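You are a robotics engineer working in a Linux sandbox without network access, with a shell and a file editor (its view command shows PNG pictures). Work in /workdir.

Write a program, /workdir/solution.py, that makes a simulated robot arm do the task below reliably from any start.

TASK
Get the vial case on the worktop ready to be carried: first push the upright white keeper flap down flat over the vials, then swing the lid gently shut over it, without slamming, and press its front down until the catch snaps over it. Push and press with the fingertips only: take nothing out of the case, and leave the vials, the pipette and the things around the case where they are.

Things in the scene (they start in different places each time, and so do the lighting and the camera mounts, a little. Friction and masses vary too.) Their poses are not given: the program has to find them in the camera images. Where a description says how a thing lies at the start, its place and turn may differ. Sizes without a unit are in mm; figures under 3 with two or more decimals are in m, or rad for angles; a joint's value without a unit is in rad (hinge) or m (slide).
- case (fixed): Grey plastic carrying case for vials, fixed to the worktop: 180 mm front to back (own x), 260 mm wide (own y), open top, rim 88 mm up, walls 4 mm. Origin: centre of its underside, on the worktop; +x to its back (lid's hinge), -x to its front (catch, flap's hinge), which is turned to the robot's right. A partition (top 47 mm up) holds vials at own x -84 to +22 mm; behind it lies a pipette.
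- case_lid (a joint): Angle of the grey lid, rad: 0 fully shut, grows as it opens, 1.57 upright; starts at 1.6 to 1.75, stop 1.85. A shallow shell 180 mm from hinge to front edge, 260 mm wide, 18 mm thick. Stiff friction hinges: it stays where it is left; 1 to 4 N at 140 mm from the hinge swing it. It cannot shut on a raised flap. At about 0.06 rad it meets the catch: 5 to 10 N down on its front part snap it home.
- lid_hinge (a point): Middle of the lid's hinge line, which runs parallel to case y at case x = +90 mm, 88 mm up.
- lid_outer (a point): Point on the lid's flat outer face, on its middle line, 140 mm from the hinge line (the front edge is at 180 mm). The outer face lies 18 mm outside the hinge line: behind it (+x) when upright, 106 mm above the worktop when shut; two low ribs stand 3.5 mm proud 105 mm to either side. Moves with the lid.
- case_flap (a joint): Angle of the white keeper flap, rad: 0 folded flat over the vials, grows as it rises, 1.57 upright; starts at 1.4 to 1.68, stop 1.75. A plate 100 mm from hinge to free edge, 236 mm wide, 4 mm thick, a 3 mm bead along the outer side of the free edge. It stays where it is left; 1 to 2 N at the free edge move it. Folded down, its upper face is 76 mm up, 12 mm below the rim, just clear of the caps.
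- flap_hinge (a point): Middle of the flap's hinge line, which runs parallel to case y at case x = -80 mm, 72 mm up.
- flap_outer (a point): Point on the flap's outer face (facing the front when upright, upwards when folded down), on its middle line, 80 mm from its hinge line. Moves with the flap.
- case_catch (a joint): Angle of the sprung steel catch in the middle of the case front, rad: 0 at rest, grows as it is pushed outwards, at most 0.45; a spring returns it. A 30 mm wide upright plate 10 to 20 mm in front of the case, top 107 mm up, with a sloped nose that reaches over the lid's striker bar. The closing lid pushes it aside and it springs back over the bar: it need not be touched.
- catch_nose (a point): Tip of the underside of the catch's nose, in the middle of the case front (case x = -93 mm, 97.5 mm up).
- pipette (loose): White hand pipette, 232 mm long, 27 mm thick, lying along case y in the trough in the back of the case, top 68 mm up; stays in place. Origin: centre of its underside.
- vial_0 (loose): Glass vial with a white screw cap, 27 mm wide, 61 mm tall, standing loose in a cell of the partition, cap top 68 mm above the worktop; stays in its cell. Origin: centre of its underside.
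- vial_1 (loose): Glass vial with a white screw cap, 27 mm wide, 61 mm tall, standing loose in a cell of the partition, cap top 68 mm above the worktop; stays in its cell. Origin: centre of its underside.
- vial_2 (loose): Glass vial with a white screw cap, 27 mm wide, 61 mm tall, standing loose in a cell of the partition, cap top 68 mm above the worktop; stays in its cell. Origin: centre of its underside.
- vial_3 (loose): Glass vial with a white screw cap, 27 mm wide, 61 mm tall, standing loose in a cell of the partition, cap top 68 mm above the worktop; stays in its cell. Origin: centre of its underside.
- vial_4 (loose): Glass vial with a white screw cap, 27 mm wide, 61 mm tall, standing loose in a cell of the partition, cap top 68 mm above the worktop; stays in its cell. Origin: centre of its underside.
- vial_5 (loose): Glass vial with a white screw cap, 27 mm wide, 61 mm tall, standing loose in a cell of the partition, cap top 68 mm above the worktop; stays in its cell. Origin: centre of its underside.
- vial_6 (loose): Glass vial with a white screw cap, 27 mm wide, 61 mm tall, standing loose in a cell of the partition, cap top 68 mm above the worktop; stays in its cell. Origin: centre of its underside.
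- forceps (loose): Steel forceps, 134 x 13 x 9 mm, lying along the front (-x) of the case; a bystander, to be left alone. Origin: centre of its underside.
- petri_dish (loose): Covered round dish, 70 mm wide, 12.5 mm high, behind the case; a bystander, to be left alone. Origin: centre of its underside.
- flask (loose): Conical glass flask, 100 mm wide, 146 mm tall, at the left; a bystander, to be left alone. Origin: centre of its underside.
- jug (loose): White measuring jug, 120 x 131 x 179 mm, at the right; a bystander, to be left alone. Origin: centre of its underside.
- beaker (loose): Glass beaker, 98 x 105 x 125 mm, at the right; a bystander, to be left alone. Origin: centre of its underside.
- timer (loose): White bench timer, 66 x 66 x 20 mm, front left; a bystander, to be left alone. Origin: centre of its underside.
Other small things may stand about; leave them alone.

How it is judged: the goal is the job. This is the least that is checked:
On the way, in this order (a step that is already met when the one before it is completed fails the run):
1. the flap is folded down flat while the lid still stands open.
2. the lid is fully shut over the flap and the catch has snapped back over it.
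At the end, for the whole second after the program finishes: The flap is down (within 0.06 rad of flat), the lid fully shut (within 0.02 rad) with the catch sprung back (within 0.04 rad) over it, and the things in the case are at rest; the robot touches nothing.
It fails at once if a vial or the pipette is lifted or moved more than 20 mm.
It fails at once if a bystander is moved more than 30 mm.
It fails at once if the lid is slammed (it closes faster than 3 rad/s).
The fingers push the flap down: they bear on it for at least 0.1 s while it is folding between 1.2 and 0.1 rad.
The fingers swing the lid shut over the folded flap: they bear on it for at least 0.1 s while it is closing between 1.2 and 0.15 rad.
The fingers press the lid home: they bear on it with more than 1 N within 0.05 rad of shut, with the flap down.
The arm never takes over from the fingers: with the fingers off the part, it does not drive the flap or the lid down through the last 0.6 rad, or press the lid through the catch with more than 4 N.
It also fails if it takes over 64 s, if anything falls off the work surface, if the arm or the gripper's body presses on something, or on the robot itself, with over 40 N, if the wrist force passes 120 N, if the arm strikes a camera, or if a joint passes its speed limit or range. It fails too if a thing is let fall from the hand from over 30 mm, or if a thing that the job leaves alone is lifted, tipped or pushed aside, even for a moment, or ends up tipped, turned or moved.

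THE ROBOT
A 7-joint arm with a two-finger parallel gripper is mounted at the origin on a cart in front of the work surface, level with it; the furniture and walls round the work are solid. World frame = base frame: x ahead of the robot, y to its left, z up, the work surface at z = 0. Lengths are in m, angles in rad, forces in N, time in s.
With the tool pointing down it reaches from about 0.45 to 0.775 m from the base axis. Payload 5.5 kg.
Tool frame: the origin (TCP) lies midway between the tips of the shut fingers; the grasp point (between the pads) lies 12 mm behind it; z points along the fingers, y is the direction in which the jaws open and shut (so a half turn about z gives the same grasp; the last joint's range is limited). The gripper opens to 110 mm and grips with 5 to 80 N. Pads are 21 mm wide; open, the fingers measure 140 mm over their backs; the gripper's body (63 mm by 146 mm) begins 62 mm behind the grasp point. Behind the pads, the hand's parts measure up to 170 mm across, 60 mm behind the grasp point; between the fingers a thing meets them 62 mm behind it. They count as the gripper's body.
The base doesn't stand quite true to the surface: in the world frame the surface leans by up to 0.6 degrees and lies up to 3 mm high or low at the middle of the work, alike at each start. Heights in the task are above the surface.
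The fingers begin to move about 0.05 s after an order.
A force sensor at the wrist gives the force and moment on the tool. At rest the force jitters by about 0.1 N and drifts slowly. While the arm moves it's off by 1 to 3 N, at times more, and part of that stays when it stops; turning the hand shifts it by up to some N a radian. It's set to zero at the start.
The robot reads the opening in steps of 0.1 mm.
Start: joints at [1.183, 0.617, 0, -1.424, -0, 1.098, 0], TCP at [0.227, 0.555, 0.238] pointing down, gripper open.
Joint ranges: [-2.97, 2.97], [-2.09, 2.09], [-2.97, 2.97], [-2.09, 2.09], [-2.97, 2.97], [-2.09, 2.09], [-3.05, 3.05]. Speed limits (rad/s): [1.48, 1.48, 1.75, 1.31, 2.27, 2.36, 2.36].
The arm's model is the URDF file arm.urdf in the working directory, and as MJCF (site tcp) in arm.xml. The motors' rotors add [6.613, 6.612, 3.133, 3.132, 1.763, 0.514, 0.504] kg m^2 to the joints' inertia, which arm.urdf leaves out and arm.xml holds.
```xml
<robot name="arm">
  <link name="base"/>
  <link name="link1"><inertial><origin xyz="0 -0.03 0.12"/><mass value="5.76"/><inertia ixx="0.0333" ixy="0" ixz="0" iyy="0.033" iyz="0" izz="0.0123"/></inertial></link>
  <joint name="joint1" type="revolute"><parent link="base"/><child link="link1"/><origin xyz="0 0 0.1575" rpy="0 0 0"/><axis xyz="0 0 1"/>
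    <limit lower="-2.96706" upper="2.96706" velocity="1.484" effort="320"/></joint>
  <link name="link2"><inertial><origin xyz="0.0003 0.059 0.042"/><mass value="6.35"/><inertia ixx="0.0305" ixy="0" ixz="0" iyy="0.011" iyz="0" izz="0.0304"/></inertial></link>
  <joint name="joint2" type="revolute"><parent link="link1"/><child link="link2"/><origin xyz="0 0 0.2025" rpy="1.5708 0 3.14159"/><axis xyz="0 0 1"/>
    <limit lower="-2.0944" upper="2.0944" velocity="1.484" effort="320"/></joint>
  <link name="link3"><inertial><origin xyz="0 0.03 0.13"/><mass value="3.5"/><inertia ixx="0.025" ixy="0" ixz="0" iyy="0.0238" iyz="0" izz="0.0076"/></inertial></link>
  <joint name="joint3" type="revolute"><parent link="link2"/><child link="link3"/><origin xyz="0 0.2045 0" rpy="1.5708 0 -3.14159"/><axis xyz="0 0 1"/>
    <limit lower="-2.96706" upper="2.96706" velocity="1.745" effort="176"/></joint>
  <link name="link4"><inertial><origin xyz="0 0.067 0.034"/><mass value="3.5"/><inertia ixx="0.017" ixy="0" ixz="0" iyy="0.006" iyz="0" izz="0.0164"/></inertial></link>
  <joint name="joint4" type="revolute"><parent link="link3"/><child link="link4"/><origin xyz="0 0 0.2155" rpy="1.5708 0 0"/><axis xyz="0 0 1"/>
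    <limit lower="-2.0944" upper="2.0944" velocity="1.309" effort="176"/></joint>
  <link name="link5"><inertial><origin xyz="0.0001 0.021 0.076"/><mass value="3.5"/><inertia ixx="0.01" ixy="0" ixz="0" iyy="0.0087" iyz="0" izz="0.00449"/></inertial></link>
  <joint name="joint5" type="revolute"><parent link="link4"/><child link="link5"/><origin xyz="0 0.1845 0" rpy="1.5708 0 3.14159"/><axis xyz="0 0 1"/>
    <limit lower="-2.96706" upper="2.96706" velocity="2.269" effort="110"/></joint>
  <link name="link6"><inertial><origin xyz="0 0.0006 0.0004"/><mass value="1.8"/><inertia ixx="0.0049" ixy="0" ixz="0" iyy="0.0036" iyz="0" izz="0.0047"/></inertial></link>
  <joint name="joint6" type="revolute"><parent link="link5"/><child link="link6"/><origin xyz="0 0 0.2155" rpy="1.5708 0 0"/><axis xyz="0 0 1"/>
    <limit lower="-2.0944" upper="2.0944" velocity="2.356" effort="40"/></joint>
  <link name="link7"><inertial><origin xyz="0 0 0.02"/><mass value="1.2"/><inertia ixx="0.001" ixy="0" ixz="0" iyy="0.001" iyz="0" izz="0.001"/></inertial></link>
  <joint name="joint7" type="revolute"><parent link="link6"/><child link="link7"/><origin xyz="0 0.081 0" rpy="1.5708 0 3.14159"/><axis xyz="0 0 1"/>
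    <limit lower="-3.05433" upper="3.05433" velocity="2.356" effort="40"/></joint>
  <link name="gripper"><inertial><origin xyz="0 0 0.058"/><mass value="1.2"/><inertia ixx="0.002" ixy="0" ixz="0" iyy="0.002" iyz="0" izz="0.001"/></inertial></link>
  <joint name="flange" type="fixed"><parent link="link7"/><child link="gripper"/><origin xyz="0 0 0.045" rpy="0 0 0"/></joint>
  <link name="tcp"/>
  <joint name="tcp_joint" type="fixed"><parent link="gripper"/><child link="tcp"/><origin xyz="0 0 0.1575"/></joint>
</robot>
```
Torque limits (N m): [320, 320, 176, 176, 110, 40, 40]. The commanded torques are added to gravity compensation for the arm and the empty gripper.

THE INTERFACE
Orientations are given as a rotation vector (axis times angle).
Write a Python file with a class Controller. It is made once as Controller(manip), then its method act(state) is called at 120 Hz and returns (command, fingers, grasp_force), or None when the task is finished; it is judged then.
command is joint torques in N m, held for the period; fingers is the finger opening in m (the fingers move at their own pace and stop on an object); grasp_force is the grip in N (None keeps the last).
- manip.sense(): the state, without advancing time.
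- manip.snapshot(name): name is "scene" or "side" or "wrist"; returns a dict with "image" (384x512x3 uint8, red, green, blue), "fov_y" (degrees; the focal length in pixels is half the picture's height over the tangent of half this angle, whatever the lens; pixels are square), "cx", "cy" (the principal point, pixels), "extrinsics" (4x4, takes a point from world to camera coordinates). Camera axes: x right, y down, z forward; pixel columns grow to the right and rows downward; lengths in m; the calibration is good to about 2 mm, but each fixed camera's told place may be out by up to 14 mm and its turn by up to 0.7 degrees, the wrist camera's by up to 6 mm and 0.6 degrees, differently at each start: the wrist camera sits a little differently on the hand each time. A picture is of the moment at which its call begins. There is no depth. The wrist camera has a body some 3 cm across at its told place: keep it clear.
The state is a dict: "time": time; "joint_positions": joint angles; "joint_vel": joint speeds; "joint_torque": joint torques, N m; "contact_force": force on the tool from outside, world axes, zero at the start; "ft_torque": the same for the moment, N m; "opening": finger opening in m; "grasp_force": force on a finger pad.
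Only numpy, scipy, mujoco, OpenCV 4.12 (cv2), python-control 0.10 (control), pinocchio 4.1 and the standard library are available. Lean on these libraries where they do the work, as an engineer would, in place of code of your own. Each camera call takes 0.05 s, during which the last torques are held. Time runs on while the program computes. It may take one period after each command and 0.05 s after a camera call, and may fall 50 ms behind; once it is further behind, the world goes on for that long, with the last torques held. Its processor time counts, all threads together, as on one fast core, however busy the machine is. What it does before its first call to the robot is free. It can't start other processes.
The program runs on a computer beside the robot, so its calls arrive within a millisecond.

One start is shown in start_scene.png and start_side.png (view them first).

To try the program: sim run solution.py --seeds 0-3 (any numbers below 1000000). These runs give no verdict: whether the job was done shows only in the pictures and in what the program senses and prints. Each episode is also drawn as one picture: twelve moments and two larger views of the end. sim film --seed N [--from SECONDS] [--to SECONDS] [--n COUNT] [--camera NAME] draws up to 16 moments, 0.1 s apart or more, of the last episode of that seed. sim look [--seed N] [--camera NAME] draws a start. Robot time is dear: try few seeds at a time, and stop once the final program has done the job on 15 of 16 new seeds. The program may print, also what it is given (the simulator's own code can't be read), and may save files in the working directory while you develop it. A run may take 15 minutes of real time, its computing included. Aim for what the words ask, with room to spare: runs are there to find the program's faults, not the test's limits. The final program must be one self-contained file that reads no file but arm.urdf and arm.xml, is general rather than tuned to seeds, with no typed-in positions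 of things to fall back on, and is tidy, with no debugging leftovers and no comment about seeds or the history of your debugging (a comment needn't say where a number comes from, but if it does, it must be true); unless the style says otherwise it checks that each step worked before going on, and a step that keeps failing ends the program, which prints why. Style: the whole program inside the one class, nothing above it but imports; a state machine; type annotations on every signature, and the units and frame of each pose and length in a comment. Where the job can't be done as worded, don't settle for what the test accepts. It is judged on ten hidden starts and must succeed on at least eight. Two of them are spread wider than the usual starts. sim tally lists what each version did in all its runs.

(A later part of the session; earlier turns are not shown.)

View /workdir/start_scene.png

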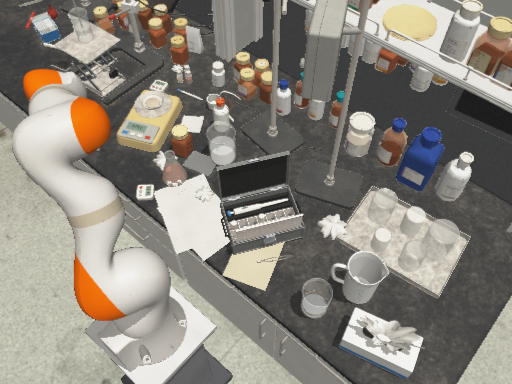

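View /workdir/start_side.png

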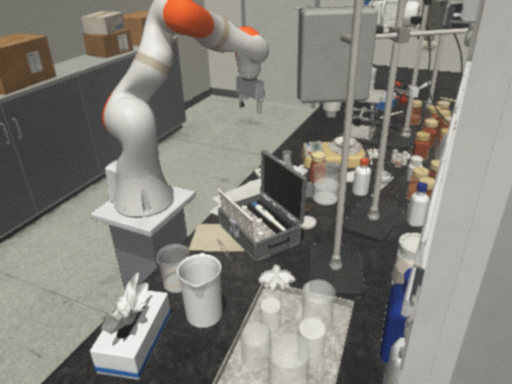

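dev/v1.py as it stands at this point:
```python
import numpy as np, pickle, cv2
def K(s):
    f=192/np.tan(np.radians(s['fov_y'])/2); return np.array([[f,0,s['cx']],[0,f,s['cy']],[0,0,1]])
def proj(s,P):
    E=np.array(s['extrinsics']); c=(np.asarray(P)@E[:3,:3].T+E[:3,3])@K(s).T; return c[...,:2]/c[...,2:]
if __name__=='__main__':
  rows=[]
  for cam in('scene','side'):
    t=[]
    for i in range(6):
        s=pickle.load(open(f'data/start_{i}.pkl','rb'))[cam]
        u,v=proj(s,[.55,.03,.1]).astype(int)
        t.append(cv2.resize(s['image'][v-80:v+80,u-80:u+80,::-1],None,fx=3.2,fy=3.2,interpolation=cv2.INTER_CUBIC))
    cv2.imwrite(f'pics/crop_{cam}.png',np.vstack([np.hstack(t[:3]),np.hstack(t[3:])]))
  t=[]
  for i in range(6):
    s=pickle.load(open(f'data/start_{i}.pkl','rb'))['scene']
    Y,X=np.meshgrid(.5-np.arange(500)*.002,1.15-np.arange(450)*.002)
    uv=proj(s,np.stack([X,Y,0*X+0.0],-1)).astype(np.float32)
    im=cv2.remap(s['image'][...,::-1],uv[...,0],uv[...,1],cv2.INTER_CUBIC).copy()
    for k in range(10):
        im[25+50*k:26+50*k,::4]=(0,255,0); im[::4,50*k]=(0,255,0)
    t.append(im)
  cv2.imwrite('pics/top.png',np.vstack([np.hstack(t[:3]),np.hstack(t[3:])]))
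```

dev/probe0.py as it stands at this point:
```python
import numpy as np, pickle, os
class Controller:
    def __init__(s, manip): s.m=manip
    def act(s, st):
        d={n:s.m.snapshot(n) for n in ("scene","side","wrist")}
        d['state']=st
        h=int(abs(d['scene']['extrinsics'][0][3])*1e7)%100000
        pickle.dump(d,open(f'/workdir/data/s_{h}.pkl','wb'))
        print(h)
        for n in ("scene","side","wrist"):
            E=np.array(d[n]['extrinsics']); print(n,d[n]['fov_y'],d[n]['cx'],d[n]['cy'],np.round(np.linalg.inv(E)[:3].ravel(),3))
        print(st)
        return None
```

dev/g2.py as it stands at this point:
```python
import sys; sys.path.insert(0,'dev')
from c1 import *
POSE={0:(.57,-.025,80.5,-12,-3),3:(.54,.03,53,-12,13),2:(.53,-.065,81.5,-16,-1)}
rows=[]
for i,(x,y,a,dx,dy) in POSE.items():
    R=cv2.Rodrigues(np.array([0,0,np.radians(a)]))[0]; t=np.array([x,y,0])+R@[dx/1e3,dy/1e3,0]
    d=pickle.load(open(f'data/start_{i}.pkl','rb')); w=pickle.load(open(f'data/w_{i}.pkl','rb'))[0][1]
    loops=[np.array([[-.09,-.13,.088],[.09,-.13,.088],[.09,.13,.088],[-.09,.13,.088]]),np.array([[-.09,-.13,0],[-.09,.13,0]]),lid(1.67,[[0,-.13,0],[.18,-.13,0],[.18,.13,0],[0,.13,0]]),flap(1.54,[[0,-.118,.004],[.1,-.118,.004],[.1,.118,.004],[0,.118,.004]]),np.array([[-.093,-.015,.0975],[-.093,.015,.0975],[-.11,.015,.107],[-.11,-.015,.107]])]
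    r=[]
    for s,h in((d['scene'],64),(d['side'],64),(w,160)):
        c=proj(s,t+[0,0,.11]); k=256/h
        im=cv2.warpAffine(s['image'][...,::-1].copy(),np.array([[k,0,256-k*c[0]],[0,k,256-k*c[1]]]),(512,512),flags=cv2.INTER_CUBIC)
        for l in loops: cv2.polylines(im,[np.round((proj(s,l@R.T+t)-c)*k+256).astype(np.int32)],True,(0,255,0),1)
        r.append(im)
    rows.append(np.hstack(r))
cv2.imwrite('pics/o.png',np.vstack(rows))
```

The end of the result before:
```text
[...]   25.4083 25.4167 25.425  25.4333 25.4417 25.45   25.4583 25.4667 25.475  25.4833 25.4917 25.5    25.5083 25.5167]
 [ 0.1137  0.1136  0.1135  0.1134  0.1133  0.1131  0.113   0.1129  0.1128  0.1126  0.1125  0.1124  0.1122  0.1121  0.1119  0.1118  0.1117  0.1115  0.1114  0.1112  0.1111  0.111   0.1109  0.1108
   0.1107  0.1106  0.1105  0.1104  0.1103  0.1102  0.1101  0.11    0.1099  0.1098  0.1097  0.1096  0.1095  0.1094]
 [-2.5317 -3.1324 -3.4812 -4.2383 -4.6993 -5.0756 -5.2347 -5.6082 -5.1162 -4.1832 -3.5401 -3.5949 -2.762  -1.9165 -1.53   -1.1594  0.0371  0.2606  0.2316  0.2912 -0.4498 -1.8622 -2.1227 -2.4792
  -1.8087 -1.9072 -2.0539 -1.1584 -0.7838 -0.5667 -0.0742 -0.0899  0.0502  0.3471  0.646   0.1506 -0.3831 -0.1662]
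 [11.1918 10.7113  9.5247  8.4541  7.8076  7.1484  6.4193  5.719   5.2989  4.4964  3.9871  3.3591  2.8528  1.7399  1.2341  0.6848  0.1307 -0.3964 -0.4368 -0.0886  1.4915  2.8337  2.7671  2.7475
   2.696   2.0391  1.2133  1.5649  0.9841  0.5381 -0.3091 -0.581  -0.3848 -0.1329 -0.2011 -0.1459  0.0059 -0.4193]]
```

```bash
cd /workdir; sim run dev/probe0.py --seeds 6-29 > data/p0.txt; python - <<'E'
import re,os
t=open('data/p0.txt').read()
for s,h in re.findall(r'seed (\d+): ran.*?printed:\s+(\d+)',t,re.S): os.rename(f'data/s_{h}.pkl',f'data/start_{s}.pkl')
E
cat > dev/find.py <<'E'
import sys,pickle; sys.path[:0]=['.','dev']
import numpy as np, solution,cv2
from v1 import proj
T=[]
for i in range(30):
    d=pickle.load(open(f'data/start_{i}.pkl','rb'))
    class M:
        def sense(s): return d['state']
        def snapshot(s,n): return d[n]
    c=solution.Controller(M()); g=c._find_case()
    for _ in g: L=g.gi_frame.f_locals
    S=L['scores']; B=(S[0]+solution.maximum_filter(S[1],(7,7,3)))/2; k=np.unravel_index(B.argmax(),B.shape); m=B.max(); B[max(0,k[0]-8):k[0]+9,max(0,k[1]-8):k[1]+9]=0
    print(i,c.case[:2].round(3),np.degrees(c.case[2]).round(),round(m,2),B.max().round(2))
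    s=d['scene']; im=s['image'][...,::-1].copy(); cv2.polylines(im,[proj(s,c._to_world(c.case,np.array([[-.09,-.13,.088],[.09,-.13,.088],[.09,.13,.088],[-.09,.13,.088]]))).round().astype(np.int32)],True,(0,255,0))
    T.append(cv2.resize(im[120:290,170:340],None,fx=1.5,fy=1.5))
cv2.imwrite('pics/o.png',np.vstack([np.hstack(T[k:k+6]) for k in range(0,30,6)]))
E
python dev/find.py
```

View /workdir/pics/o.png

```text
0 [ 0.57  -0.035] 78.0 0.87 0.66
1 [0.525 0.1  ] 86.0 0.87 0.65
2 [ 0.53 -0.07] 80.0 0.89 0.71
3 [0.535 0.015] 50.0 0.85 0.67
4 [0.555 0.025] 56.0 0.85 0.65
5 [ 0.51 -0.11] 74.0 0.87 0.67
6 [0.54 0.  ] 78.0 0.85 0.65
7 [ 0.54 -0.08] 62.0 0.86 0.67
8 [0.475 0.005] 68.0 0.86 0.61
9 [ 0.48 -0.11] 74.0 0.84 0.68
10 [ 0.515 -0.08 ] 46.0 0.84 0.7
11 [ 0.56 -0.01] 72.0 0.88 0.66
12 [0.49  0.085] 58.0 0.81 0.64
13 [0.52  0.075] 58.0 0.86 0.71
14 [ 0.5   -0.105] 80.0 0.85 0.71
15 [ 0.52  -0.005] 42.0 0.83 0.66
16 [0.52 0.03] 64.0 0.86 0.66
17 [ 0.495 -0.115] 50.0 0.88 0.66
18 [0.54 0.05] 46.0 0.85 0.68
19 [ 0.535 -0.12 ] 78.0 0.88 0.7
20 [0.5   0.005] 70.0 0.88 0.66
21 [ 0.51 -0.04] 42.0 0.85 0.66
22 [ 0.485 -0.12 ] 72.0 0.85 0.75
23 [0.5   0.035] 52.0 0.87 0.66
24 [ 0.535 -0.095] 62.0 0.86 0.67
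25 [ 0.53  -0.135] 54.0 0.86 0.68
26 [ 0.54  -0.115] 66.0 0.88 0.71
27 [ 0.49 -0.05] 62.0 0.87 0.66
28 [0.55  0.035] 58.0 0.84 0.64
29 [ 0.555 -0.13 ] 50.0 0.87 0.72
```

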